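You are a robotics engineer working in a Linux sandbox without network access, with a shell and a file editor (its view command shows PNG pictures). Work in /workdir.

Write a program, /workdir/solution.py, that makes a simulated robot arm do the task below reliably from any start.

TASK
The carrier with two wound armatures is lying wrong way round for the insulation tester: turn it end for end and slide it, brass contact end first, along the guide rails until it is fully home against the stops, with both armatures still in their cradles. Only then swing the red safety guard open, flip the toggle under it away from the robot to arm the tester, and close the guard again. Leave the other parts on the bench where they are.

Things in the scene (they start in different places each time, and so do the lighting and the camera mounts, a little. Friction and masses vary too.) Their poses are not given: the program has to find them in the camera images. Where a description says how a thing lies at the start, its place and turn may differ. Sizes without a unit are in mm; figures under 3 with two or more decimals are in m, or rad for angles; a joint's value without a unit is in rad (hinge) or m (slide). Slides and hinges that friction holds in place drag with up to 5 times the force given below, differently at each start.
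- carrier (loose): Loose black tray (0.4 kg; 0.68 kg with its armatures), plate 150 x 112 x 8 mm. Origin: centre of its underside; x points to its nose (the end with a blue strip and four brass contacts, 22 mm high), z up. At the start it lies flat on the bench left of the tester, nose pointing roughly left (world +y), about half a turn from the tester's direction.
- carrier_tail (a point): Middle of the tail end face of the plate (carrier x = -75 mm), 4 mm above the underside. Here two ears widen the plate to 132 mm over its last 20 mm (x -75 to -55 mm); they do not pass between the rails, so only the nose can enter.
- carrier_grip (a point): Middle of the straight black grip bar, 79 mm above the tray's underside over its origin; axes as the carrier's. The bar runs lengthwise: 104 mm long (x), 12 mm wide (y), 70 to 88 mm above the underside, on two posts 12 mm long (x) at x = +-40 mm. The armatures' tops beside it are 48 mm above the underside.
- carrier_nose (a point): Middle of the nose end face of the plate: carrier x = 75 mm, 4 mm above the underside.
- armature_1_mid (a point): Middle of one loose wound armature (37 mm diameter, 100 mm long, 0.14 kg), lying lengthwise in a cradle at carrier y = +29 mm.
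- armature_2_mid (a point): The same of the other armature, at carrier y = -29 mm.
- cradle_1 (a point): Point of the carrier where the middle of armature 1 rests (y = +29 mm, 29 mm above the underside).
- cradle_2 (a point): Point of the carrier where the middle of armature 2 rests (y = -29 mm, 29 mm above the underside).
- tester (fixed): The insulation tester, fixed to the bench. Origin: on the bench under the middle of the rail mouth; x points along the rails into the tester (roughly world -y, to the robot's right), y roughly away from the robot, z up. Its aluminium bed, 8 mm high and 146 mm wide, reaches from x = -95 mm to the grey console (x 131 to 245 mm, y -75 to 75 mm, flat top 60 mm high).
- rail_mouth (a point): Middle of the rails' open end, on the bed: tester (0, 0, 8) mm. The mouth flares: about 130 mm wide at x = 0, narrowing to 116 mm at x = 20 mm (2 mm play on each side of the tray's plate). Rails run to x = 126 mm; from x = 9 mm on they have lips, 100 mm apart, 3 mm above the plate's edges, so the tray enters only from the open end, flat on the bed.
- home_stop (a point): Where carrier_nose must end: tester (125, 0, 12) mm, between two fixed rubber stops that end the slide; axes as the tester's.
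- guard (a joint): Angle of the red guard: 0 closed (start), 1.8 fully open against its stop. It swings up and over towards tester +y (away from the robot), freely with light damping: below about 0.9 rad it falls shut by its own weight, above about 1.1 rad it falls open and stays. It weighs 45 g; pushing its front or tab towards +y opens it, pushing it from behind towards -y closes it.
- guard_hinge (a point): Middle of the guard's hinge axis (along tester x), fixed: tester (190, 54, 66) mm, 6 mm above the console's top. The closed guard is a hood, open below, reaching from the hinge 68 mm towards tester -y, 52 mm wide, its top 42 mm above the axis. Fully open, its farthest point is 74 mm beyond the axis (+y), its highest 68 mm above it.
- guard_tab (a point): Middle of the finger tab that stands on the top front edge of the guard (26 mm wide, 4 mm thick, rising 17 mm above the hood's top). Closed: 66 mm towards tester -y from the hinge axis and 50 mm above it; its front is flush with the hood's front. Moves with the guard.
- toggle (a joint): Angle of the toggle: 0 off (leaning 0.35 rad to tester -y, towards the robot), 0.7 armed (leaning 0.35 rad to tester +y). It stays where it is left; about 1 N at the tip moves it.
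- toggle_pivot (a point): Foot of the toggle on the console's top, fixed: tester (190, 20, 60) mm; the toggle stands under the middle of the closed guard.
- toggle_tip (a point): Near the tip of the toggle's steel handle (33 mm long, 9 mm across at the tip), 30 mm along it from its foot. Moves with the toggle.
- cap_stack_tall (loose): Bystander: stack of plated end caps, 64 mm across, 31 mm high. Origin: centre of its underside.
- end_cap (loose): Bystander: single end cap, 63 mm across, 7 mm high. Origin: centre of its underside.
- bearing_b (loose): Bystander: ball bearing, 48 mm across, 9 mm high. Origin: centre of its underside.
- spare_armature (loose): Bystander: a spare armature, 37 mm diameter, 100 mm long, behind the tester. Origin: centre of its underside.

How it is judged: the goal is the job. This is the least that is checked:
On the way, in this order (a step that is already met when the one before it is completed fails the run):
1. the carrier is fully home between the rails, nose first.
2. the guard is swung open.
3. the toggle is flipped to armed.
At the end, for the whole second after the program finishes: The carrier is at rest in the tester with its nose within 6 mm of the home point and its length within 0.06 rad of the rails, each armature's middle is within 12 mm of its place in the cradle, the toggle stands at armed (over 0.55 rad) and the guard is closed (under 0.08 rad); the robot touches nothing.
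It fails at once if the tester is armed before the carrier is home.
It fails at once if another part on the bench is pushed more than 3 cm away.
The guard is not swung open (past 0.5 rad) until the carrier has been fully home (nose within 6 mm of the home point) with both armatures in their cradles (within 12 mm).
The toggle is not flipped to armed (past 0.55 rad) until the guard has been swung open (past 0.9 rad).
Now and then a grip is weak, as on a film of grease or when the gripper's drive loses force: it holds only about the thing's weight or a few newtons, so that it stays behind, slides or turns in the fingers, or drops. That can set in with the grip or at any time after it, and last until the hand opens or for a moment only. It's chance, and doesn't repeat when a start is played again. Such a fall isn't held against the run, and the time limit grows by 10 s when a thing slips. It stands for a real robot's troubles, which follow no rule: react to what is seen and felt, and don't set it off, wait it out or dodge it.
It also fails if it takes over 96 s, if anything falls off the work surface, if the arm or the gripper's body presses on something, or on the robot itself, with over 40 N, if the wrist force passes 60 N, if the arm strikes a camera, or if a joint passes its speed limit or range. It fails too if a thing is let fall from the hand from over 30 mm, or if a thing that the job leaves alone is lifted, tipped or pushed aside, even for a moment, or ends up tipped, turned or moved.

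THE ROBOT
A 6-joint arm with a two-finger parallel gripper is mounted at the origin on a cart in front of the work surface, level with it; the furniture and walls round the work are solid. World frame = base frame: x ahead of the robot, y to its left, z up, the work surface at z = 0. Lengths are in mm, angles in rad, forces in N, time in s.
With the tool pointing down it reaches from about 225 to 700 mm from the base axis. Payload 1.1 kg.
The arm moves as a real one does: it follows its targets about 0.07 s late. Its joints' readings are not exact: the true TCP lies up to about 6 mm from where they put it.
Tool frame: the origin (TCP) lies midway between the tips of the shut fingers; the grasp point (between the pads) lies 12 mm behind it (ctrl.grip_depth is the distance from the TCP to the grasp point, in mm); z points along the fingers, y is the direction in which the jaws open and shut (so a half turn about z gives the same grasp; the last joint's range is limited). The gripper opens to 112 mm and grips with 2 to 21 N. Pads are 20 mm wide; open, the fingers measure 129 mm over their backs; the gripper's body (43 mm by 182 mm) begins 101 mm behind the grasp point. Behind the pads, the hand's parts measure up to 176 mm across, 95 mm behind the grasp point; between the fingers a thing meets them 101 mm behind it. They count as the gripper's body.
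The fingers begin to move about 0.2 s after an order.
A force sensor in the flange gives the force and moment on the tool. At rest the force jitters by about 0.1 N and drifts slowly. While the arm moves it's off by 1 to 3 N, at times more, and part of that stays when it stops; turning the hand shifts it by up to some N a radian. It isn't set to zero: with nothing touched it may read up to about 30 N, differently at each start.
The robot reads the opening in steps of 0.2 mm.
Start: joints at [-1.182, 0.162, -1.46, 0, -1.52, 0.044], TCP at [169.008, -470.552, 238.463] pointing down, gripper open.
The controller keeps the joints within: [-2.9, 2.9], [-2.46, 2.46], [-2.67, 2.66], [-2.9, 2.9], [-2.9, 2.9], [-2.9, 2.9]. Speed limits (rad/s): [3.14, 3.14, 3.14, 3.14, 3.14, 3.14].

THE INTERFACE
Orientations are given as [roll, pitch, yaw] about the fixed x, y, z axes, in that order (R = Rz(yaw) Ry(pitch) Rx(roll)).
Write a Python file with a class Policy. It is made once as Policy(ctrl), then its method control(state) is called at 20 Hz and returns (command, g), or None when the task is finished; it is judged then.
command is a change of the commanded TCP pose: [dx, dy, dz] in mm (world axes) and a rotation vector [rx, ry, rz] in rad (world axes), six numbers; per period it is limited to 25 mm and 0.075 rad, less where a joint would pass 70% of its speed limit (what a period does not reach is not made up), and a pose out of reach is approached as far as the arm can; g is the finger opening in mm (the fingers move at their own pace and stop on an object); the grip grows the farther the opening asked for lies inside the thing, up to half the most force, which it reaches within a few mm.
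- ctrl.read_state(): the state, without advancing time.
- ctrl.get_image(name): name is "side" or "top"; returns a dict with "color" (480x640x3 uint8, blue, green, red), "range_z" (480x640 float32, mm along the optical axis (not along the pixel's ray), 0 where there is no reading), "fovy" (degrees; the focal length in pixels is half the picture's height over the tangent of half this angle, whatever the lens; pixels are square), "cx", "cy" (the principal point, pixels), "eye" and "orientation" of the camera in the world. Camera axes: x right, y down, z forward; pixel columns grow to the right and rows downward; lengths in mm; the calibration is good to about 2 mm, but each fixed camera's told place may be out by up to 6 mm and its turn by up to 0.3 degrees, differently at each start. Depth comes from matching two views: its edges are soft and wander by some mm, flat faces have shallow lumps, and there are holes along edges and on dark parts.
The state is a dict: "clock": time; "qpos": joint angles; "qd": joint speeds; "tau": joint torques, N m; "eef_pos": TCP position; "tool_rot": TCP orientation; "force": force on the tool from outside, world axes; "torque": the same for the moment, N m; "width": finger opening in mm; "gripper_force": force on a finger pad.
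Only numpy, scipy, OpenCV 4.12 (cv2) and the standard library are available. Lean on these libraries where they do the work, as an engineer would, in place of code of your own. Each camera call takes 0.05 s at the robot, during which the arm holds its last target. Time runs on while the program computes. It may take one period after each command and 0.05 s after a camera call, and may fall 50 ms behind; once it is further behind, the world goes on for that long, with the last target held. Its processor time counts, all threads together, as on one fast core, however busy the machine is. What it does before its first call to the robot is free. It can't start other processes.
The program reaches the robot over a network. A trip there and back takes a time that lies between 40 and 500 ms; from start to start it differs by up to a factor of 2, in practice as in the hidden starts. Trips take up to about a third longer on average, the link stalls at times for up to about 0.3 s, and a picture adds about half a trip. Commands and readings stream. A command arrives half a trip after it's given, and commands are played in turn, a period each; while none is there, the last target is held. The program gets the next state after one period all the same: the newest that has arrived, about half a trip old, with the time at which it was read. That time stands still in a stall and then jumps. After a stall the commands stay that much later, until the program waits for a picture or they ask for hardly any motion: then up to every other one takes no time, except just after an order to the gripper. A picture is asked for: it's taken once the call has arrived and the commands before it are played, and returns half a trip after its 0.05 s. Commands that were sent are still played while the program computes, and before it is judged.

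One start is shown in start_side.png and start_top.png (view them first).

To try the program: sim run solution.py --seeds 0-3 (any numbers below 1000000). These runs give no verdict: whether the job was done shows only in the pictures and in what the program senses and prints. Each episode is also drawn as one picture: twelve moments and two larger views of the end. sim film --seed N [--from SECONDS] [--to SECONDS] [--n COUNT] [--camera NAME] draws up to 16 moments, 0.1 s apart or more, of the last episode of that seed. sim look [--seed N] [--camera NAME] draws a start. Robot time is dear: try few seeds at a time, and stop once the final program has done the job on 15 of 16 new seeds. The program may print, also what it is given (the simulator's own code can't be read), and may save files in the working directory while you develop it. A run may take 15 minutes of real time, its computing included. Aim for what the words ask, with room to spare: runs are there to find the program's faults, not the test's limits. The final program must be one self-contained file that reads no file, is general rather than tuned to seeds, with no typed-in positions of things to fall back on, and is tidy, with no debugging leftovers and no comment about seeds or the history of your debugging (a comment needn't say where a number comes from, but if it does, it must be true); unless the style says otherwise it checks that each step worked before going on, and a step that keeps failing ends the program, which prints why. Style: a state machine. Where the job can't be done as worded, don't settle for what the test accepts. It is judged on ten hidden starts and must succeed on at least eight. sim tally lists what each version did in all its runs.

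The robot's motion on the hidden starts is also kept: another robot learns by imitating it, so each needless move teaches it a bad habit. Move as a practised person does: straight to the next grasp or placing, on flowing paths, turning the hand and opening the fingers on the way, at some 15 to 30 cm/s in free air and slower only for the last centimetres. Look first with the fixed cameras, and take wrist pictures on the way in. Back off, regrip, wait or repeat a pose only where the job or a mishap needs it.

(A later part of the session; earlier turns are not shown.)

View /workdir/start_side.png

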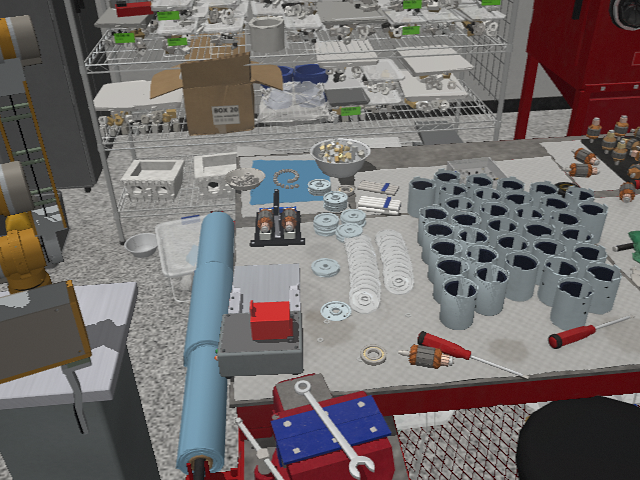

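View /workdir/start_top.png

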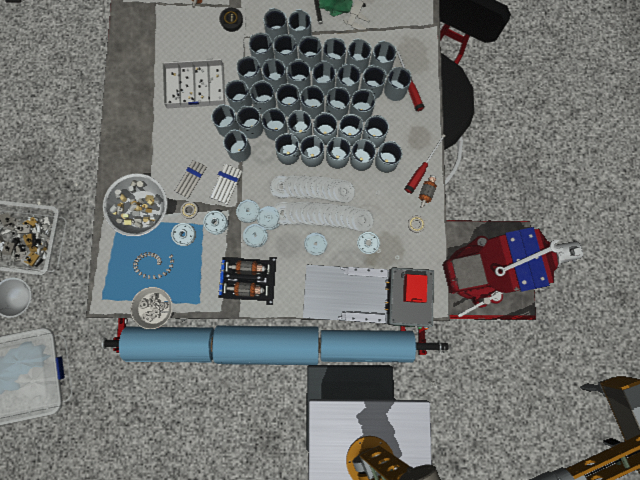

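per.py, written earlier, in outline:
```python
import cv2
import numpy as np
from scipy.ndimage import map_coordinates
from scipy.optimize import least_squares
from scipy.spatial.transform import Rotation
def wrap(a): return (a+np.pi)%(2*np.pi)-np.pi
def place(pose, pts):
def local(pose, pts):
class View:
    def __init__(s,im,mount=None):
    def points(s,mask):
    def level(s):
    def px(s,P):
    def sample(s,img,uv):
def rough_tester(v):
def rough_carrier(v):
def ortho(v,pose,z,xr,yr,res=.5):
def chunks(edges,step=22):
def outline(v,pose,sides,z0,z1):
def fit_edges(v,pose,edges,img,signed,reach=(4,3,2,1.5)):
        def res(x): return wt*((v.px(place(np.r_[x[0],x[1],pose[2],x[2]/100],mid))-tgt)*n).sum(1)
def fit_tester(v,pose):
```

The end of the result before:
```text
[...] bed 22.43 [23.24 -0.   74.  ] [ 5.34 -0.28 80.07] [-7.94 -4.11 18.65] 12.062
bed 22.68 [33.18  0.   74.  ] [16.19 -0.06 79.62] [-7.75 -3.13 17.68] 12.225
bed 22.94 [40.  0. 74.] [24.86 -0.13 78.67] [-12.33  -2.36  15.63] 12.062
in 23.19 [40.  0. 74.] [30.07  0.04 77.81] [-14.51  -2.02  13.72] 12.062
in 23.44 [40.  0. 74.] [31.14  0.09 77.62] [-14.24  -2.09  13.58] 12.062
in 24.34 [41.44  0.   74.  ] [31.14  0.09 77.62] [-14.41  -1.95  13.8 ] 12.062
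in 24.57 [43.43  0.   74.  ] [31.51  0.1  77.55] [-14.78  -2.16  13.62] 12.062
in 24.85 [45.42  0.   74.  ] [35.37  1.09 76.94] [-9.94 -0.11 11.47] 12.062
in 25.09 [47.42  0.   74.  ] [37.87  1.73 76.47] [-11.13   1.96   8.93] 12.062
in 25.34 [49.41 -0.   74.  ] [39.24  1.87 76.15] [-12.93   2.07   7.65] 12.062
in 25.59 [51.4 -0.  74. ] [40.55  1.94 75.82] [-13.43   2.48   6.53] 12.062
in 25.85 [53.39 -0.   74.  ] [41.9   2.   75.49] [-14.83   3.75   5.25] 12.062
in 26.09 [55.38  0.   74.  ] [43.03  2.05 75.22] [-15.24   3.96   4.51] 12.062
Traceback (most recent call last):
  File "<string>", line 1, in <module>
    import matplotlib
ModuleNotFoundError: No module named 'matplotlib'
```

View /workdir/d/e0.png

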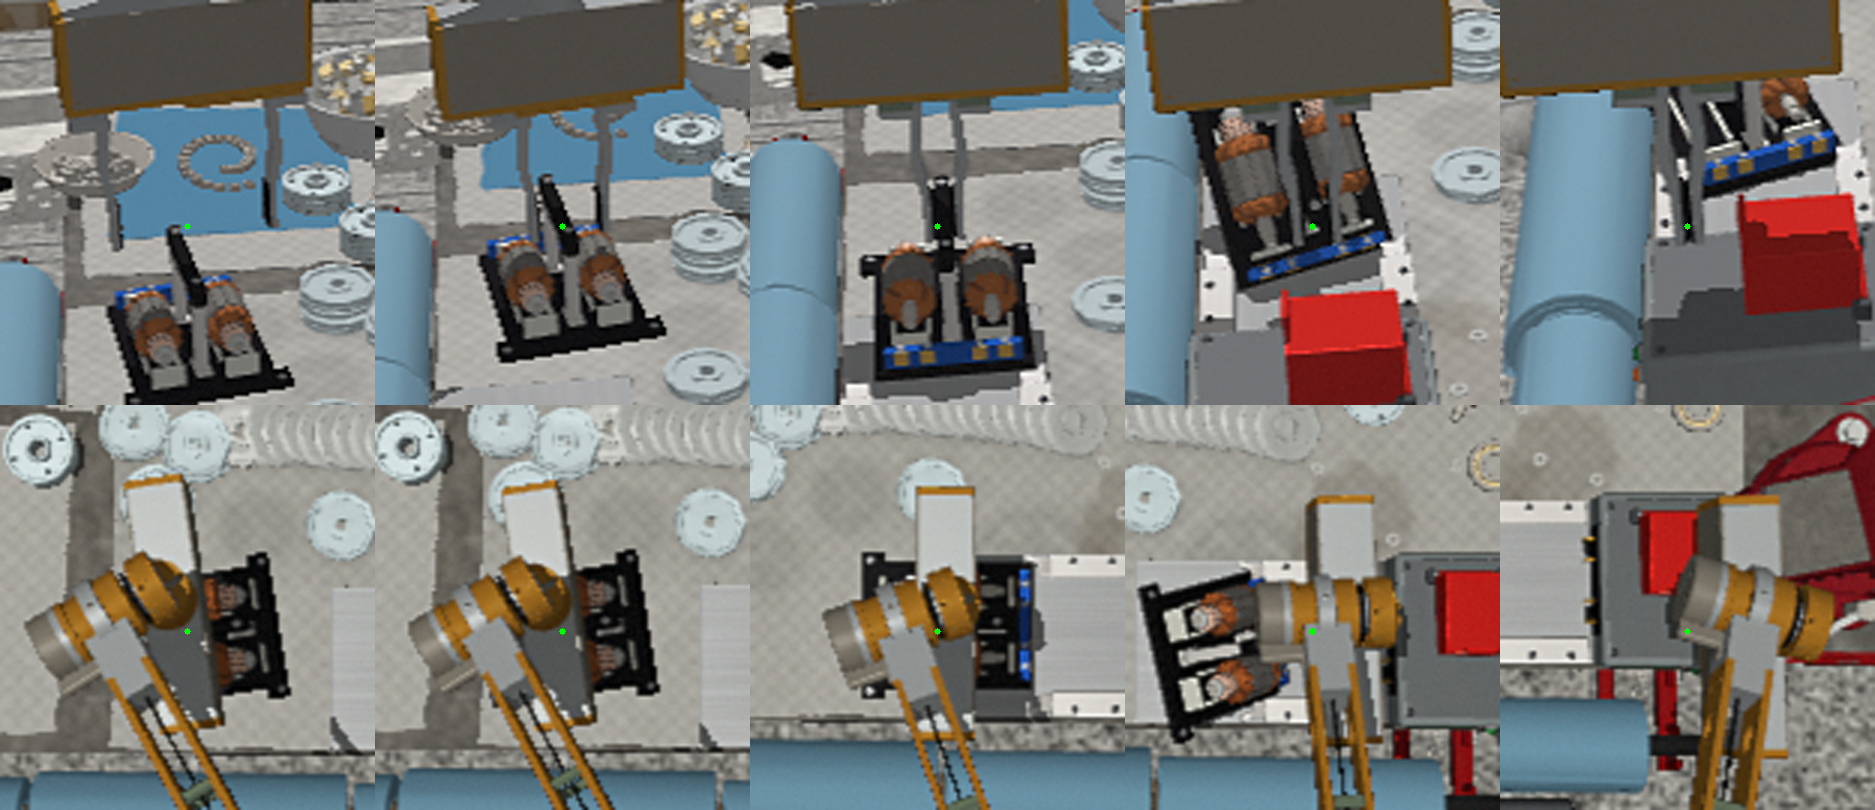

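```bash
cd /workdir; cat > v5.py <<'E'
from per import *
import pickle,glob
np.set_printoptions(suppress=True,linewidth=200,precision=2)
rows=[];r2=[]
for n,f in enumerate(sorted(glob.glob('d/ex_*.pkl'))):
    d=pickle.load(open(f,'rb')); T=d['T']; r=[]
    v0=View(d['ims']['start']['side']);t0=View(d['ims']['start']['top'])
    for k in('down','mouth','front'):
        I=d['ims'][k]; v=View(I['side'],(v0.R,v0.eye)); H=np.r_[I['st']['eef_pos'],I['st']['tool_rot'][2]]
        if local(H,v.eye)[0]<0: H[3]+=np.pi
        p=local(H,v.points(np.ones((480,640),bool))); p=p[(abs(p[:,1])<70)&(abs(p[:,2]-145)<18)&(abs(p[:,0]-21)<20)]
        x=np.median(p[:,0]); print(k,x,len(p))
        Y,Z=np.meshgrid(np.arange(-120,120,.4),np.arange(220,-20,-.4))
        a=v.sample(v.bgr,v.px(place(H,np.stack([Y*0+x,Y,Z],-1)))); 
        for z in (113,0,190): a[int((220-z)/.4),::6]=(0,255,0)
        for y in (-91,0,91): a[::6,int((y+120)/.4)]=(0,255,0)
        r.append(a)
    rows.append(np.hstack(r))
    I=d['ims']['mouth']
    for c,w in(('side',v0),('top',t0)):
        v=View(I[c],(w.R,w.eye)); u=v.px(I['st']['eef_pos']-[0,0,40]).round().astype(int)
        r2.append(cv2.resize((255*(v.bgr[u[1]-45:u[1]+55,u[0]-55:u[0]+55]/255)**.7).astype(np.uint8),None,fx=7,fy=7,interpolation=cv2.INTER_CUBIC))
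cv2.imwrite('d/a.png',np.vstack(rows));cv2.imwrite('d/b.png',np.vstack([np.hstack(r2[:2]),np.hstack(r2[2:])]))
for i,(tag,p,g,st) in enumerate(d['log']):
    if tag in('down','grip','lift') and i%2==0: print(tag,round(st['clock'],2),p,st['eef_pos'],local([0,0,0,st['tool_rot'][2]],st['force']),local([0,0,0,st['tool_rot'][2]],st['torque']),round(st['width'],1),round(st['gripper_force'],1))
E
python3 v5.py
```

View /workdir/d/a.png

View /workdir/d/b.png

```text
down 26.52696191411241 925
mouth 23.573111709634002 1151
front 24.78547705544328 1694
down 22.468320422374738 808
mouth 26.714033819288936 1042
front 24.743022725740502 1493
down 7.54 [455.78 419.91  67.     1.39] [455.51 419.46  84.36] [-6.05 -0.02 -5.07] [ 0.02  0.12 -0.02] 86.1 0.0
down 7.63 [455.78 419.91  67.     1.39] [455.52 419.48  75.68] [-5.96 -0.69 -5.55] [ 0.02  0.11 -0.05] 73.8 0.0
down 7.74 [455.78 419.91  67.     1.39] [455.44 419.41  68.25] [-6.32 -0.8  -4.5 ] [ 0.02  0.11 -0.04] 59.3 0.0
down 7.83 [455.78 419.91  67.     1.39] [455.43 419.4   66.43] [-5.9  -0.62 -5.11] [ 0.02  0.12 -0.04] 48.2 0.0
down 7.92 [455.78 419.91  67.     1.39] [455.65 419.61  66.46] [-6.12 -0.67 -5.15] [ 0.03  0.11 -0.05] 45.5 0.0
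down 8.03 [455.78 419.91  67.     1.39] [455.67 419.62  66.49] [-5.76 -0.64 -5.12] [ 0.02  0.12 -0.04] 45.0 0.0
down 8.82 [455.78 419.91  67.     1.39] [455.54 419.49  66.5 ] [-6.07 -0.45 -4.86] [ 0.03  0.11 -0.04] 45.0 0.0
down 8.93 [455.78 419.91  67.     1.39] [455.54 419.49  66.5 ] [-6.02 -0.24 -4.91] [ 0.02  0.12 -0.03] 45.0 0.0
down 9.03 [455.78 419.91  67.     1.39] [455.54 419.49  66.51] [-5.97 -0.56 -5.01] [ 0.03  0.11 -0.04] 45.0 0.0
down 9.13 [455.78 419.91  67.     1.39] [455.54 419.5   66.51] [-5.94 -0.42 -5.01] [ 0.02  0.11 -0.04] 42.9 0.0
down 9.2 [455.78 419.91  67.     1.39] [455.55 419.51  66.53] [-5.87 -0.5  -4.93] [ 0.02  0.11 -0.05] 35.7 0.0
down 9.32 [455.78 419.91  67.     1.39] [454.54 419.56  66.52] [-4.78  2.81 -4.04] [ 0.76 -0.11 -0.05] 20.7 1.7
down 9.4 [455.78 419.91  67.     1.39] [450.77 420.42  66.42] [-7.83  4.3  -1.97] [ 0.92  0.61 -0.05] 11.9 10.5
grip 9.53 [455.78 419.91  67.     1.39] [451.1  420.47  66.44] [-7.64  3.84 -3.3 ] [ 0.9   0.41 -0.05] 11.9 10.5
grip 9.61 [455.78 419.91  67.     1.39] [451.11 420.47  66.44] [-7.16  4.09 -3.03] [ 0.98  0.35 -0.05] 11.9 10.5
grip 9.72 [455.78 419.91  67.     1.39] [451.11 420.47  66.44] [-7.38  3.64 -3.28] [ 0.95  0.35 -0.06] 11.9 10.5
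grip 9.81 [455.78 419.91  67.     1.39] [451.1  420.47  66.44] [-7.41  3.73 -3.27] [ 0.88  0.39 -0.04] 11.9 10.5
grip 9.91 [455.78 419.91  67.     1.39] [451.1  420.47  66.44] [-7.46  3.86 -3.28] [ 0.92  0.37 -0.04] 11.9 10.5
grip 10.68 [455.78 419.91  70.2    1.39] [451.1  420.47  66.44] [-7.4   3.95 -3.32] [ 0.91  0.38 -0.04] 11.9 10.5
grip 10.8 [455.78 419.91  78.95   1.39] [451.1  420.47  66.44] [-7.42  3.96 -3.31] [ 0.92  0.37 -0.05] 11.9 10.5
grip 10.88 [455.78 419.91  88.5    1.39] [451.1  420.47  66.44] [-7.23  3.88 -3.44] [ 0.92  0.37 -0.04] 11.9 10.5
grip 11.0 [455.78 419.91  98.05   1.39] [451.34 420.29  66.56] [ -5.19   1.15 -11.01] [ 0.36 -0.14 -0.04] 11.9 10.5
grip 11.1 [455.78 419.91 106.8    1.39] [453.2  417.33  70.2 ] [ -5.83  -0.27 -14.29] [ 0.04  0.11 -0.04] 11.9 10.5
grip 11.17 [455.78 419.91 110.     1.39] [453.37 414.53  77.75] [ -7.12  -0.11 -12.39] [ 0.11  0.27 -0.03] 11.9 10.5
lift 11.3 [455.78 419.91 110.     1.39] [457.42 416.68  93.85] [ -5.09  -0.05 -13.02] [ 0.08  0.1  -0.05] 11.9 10.5
lift 11.4 [455.78 419.91 110.     1.39] [457.97 419.18 105.6 ] [ -6.01  -1.22 -12.34] [ 0.02  0.15 -0.04] 11.9 10.5
lift 11.5 [455.78 419.91 110.     1.39] [456.4  419.69 110.43] [ -6.    -0.94 -12.3 ] [ 0.03  0.13 -0.05] 11.9 10.5
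lift 11.6 [455.78 419.91 110.     1.39] [454.43 419.73 110.21] [ -5.85  -0.22 -13.43] [ 0.08  0.16 -0.05] 11.9 10.5
lift 11.68 [455.78 419.91 110.     1.39] [454.61 420.34 110.27] [ -6.35  -0.61 -13.74] [ 0.03  0.15 -0.05] 11.9 10.5
lift 12.49 [455.53 417.64 110.     1.36] [455.27 419.83 110.24] [ -5.85  -0.67 -12.65] [ 0.02  0.11 -0.05] 11.9 10.5
lift 12.58 [455.27 415.37 110.     1.32] [455.16 419.57 110.31] [ -5.58  -0.75 -12.78] [ 0.03  0.12 -0.04] 11.9 10.5
lift 12.68 [454.68 410.18 110.     1.24] [455.29 419.56 110.36] [ -5.55  -0.66 -11.71] [ 0.03  0.15 -0.03] 11.9 10.5
lift 12.79 [453.97 403.89 110.     1.15] [456.12 419.52 110.65] [ -5.73  -0.27 -12.73] [ 0.09  0.09 -0.05] 11.9 10.5
lift 12.89 [453.26 397.61 110.     1.06] [456.88 417.58 110.52] [ -4.92  -2.41 -13.18] [-0.07  0.01  0.  ] 11.9 10.5
lift 12.99 [452.55 391.32 110.     0.96] [455.82 412.42 110.44] [ -5.9   -2.84 -12.58] [ 0.05  0.11 -0.06] 11.9 10.5
lift 13.07 [451.84 385.03 110.     0.87] [454.79 406.54 110.46] [ -4.28  -2.05 -12.82] [ 0.02  0.11 -0.06] 11.9 10.5
lift 13.19 [451.13 378.74 110.     0.77] [453.51 398.51 110.37] [ -4.59  -2.76 -12.77] [ 0.03  0.16 -0.06] 11.9 10.5
lift 13.28 [450.42 372.46 110.     0.68] [453.17 392.96 110.59] [ -2.98  -4.12 -12.87] [ 0.02  0.12 -0.09] 11.9 10.5
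lift 13.39 [449.71 366.17 110.     0.59] [452.33 386.05 110.69] [ -3.41  -3.88 -13.44] [ 0.01  0.13 -0.08] 11.9 10.5
lift 13.48 [449.   359.88 110.     0.49] [451.71 380.3  110.73] [ -4.2   -5.24 -12.89] [ 0.01  0.12 -0.09] 11.9 10.5
lift 13.59 [448.29 353.6  110.     0.4 ] [450.96 373.49 110.81] [ -3.42  -6.43 -13.4 ] [ 0.01  0.15 -0.12] 11.9 10.5
lift 13.68 [447.58 347.31 110.     0.31] [450.33 367.73 110.87] [ -1.76  -7.13 -13.37] [ 0.01  0.13 -0.11] 11.9 10.5
lift 13.8 [446.86 341.02 110.     0.21] [449.52 360.41 110.94] [ -1.12  -8.04 -13.24] [-0.    0.13 -0.12] 11.9 10.5
lift 13.88 [446.15 334.73 110.     0.12] [449.   355.7  110.99] [  0.01  -7.74 -12.79] [ 0.02  0.13 -0.11] 11.9 10.5
lift 13.97 [445.44 328.45 110.     0.02] [448.31 349.42 111.05] [  0.58  -7.34 -12.39] [-0.01  0.12 -0.1 ] 11.9 10.5
lift 14.08 [444.73 322.16 110.    -0.07] [447.56 342.61 111.11] [  1.94  -7.99 -12.71] [-0.01  0.12 -0.11] 11.9 10.5
lift 14.19 [444.02 315.87 110.    -0.16] [446.81 335.81 111.18] [  3.3   -8.61 -11.3 ] [-0.01  0.11 -0.13] 11.9 10.5
lift 14.29 [443.31 309.59 110.    -0.26] [446.12 329.53 111.24] [  2.67  -7.33 -12.19] [-0.01  0.12 -0.11] 11.9 10.5
lift 14.39 [442.6  303.3  110.    -0.35] [445.43 323.25 111.29] [  3.57  -8.18 -12.32] [-0.01  0.1  -0.12] 11.9 10.5
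lift 14.48 [441.89 297.01 110.    -0.45] [444.79 317.5  111.34] [  3.56  -7.17 -13.73] [-0.    0.11 -0.1 ] 11.9 10.5
lift 14.59 [441.18 290.72 110.    -0.54] [444.04 310.69 111.4 ] [  5.19  -7.13 -13.45] [-0.01  0.11 -0.09] 11.9 10.5
lift 14.69 [440.47 284.44 110.    -0.63] [443.35 304.41 111.46] [  6.56  -7.62 -13.02] [-0.01  0.11 -0.09] 11.9 10.5
lift 14.76 [439.76 278.15 110.    -0.73] [442.89 300.22 111.5 ] [  6.91  -6.52 -13.21] [-0.    0.1  -0.09] 11.9 10.5
lift 14.88 [439.05 271.86 110.    -0.82] [442.09 292.89 111.56] [  8.02  -6.94 -12.21] [-0.02  0.08 -0.08] 11.9 10.5
lift 14.98 [438.34 265.57 110.    -0.92] [441.34 286.09 111.61] [  8.88  -6.58 -12.32] [-0.01  0.1  -0.07] 11.9 10.5
lift 15.09 [437.63 259.29 110.    -1.01] [440.59 279.28 111.66] [  9.51  -6.32 -12.04] [-0.01  0.08 -0.04] 11.9 10.5
lift 15.19 [436.92 253.   110.    -1.1 ] [439.9  273.   111.71] [  9.64  -5.59 -14.  ] [-0.01  0.08 -0.04] 11.9 10.5
lift 15.29 [436.2  246.71 110.    -1.2 ] [439.21 266.72 111.76] [  9.38  -4.77 -13.33] [-0.    0.08 -0.03] 11.9 10.5
lift 15.38 [435.49 240.43 110.    -1.29] [438.64 261.48 111.8 ] [ 12.02  -3.66 -13.37] [-0.    0.07 -0.01] 11.9 10.5
lift 15.47 [434.83 234.52 110.    -1.38] [437.95 255.2  111.84] [ 11.52  -3.47 -12.35] [-0.    0.07  0.  ] 11.9 10.5
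lift 15.53 [434.31 229.87 109.94  -1.45] [437.54 251.53 111.87] [ 10.5   -2.8  -13.02] [0.01 0.07 0.02] 11.9 10.5
lift 15.68 [434.3  224.96 107.18  -1.48] [436.66 242.25 111.9 ] [ 10.84  -1.72 -13.99] [0.01 0.07 0.03] 11.9 10.5
lift 15.79 [434.74 218.75 101.38  -1.49] [436.16 235.85 111.99] [ 11.61  -0.7  -13.47] [0.   0.06 0.04] 11.9 10.5
lift 15.87 [435.21 213.16  95.78  -1.49] [435.74 231.54 111.99] [ 12.62  -1.16 -12.72] [-0.04  0.05  0.03] 11.9 10.5
lift 15.97 [435.68 207.58  90.17  -1.49] [436.14 226.46 110.99] [ 12.34  -0.15 -11.68] [0.   0.04 0.05] 11.9 10.5
lift 16.08 [436.07 203.05  85.63  -1.49] [436.85 220.75 104.87] [ 12.86  -0.02 -13.3 ] [0.01 0.08 0.06] 11.9 10.5
```

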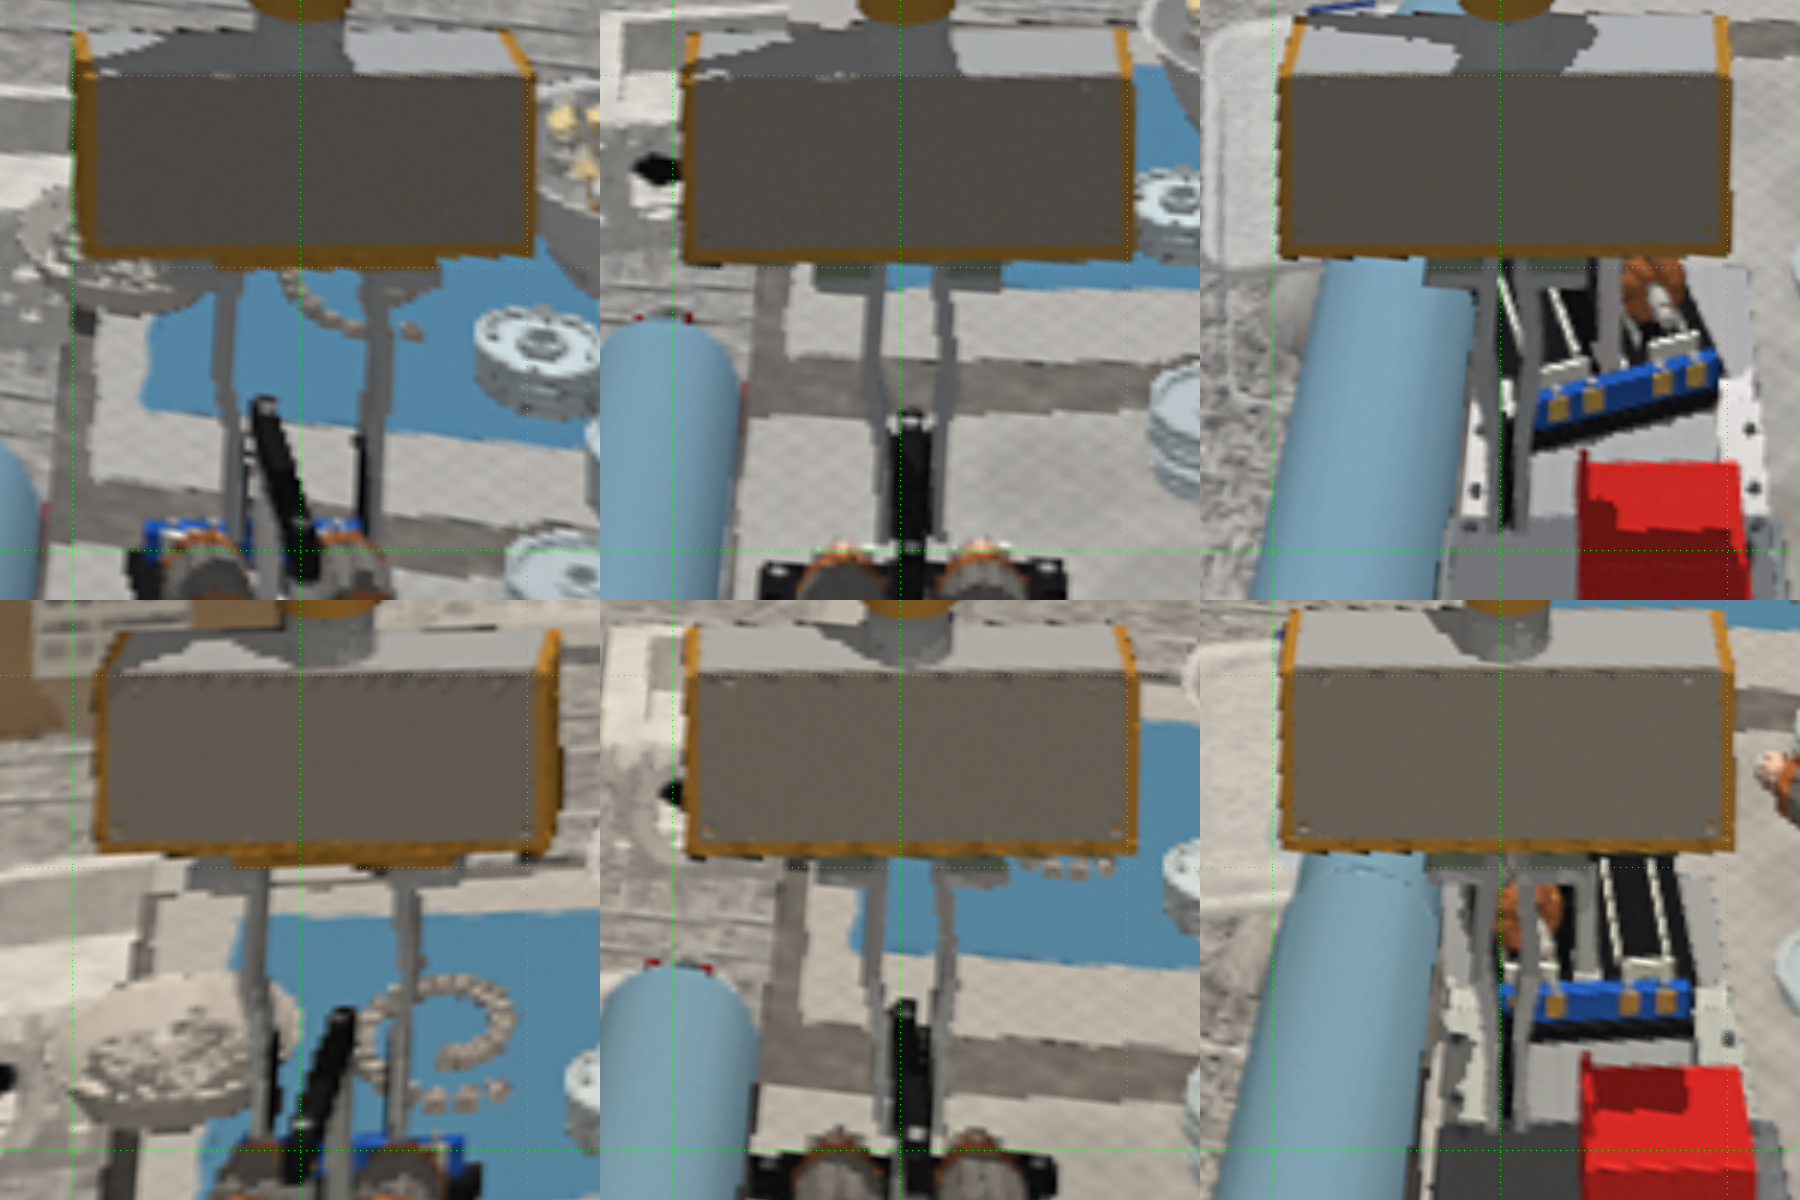

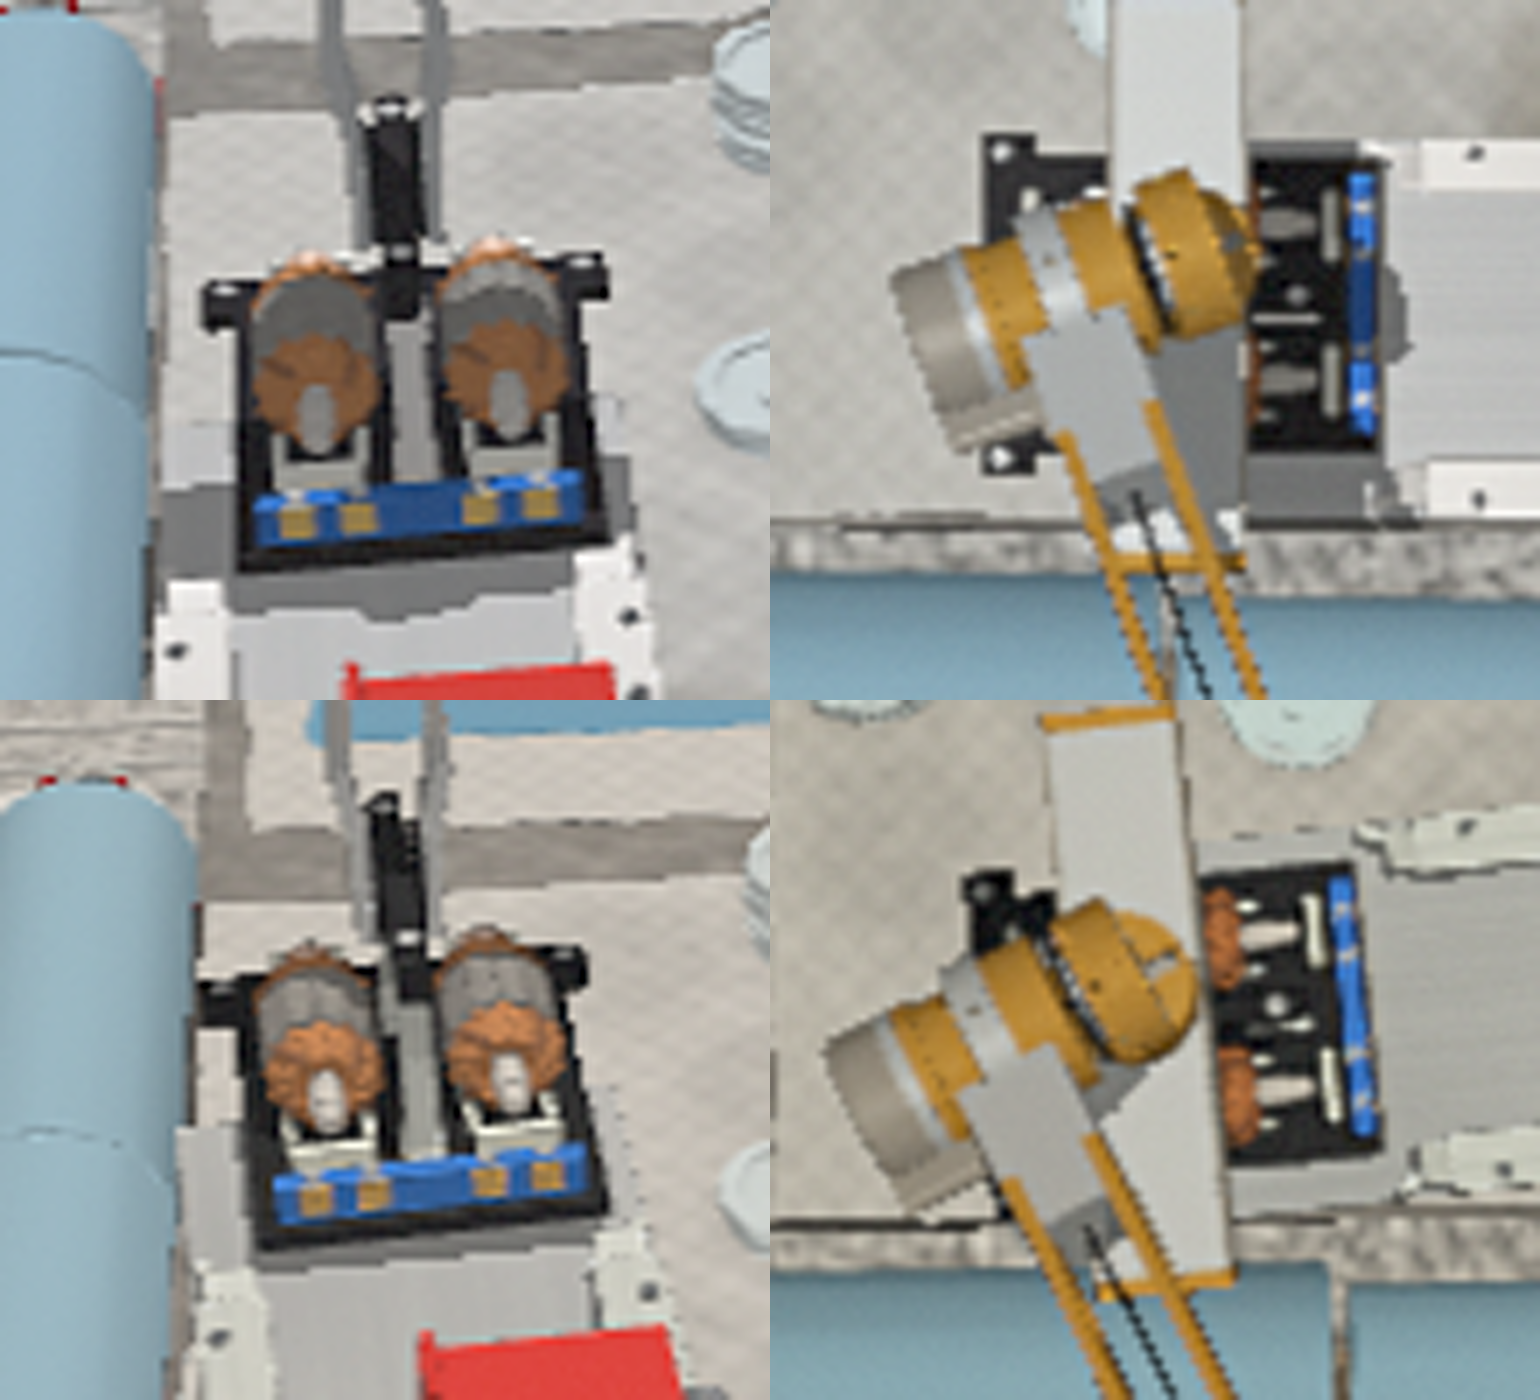

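```bash
cd /workdir; sim film --seed 1 --from 19.5 --to 32 --n 16 --camera side; python3 - <<'E'
import pickle,glob,cv2,numpy as np
rows=[]
for f in sorted(glob.glob('d/ex_*.pkl')):
    d=pickle.load(open(f,'rb'))
    rows.append(np.hstack([cv2.resize(d['ims'][k]['side']['color'][180:380,190:380],None,fx=2,fy=2) for k in('in','home','rel','front')]))
    rows.append(np.hstack([cv2.resize(d['ims'][k]['top']['color'][200:360,250:440],None,fx=2,fy=2) for k in('in','home','rel','front')]))
cv2.imwrite('d/a.png',np.vstack(rows))
E
```

View /workdir/d/a.png

```text
picture: /workdir/pics/part_0_1.png
```

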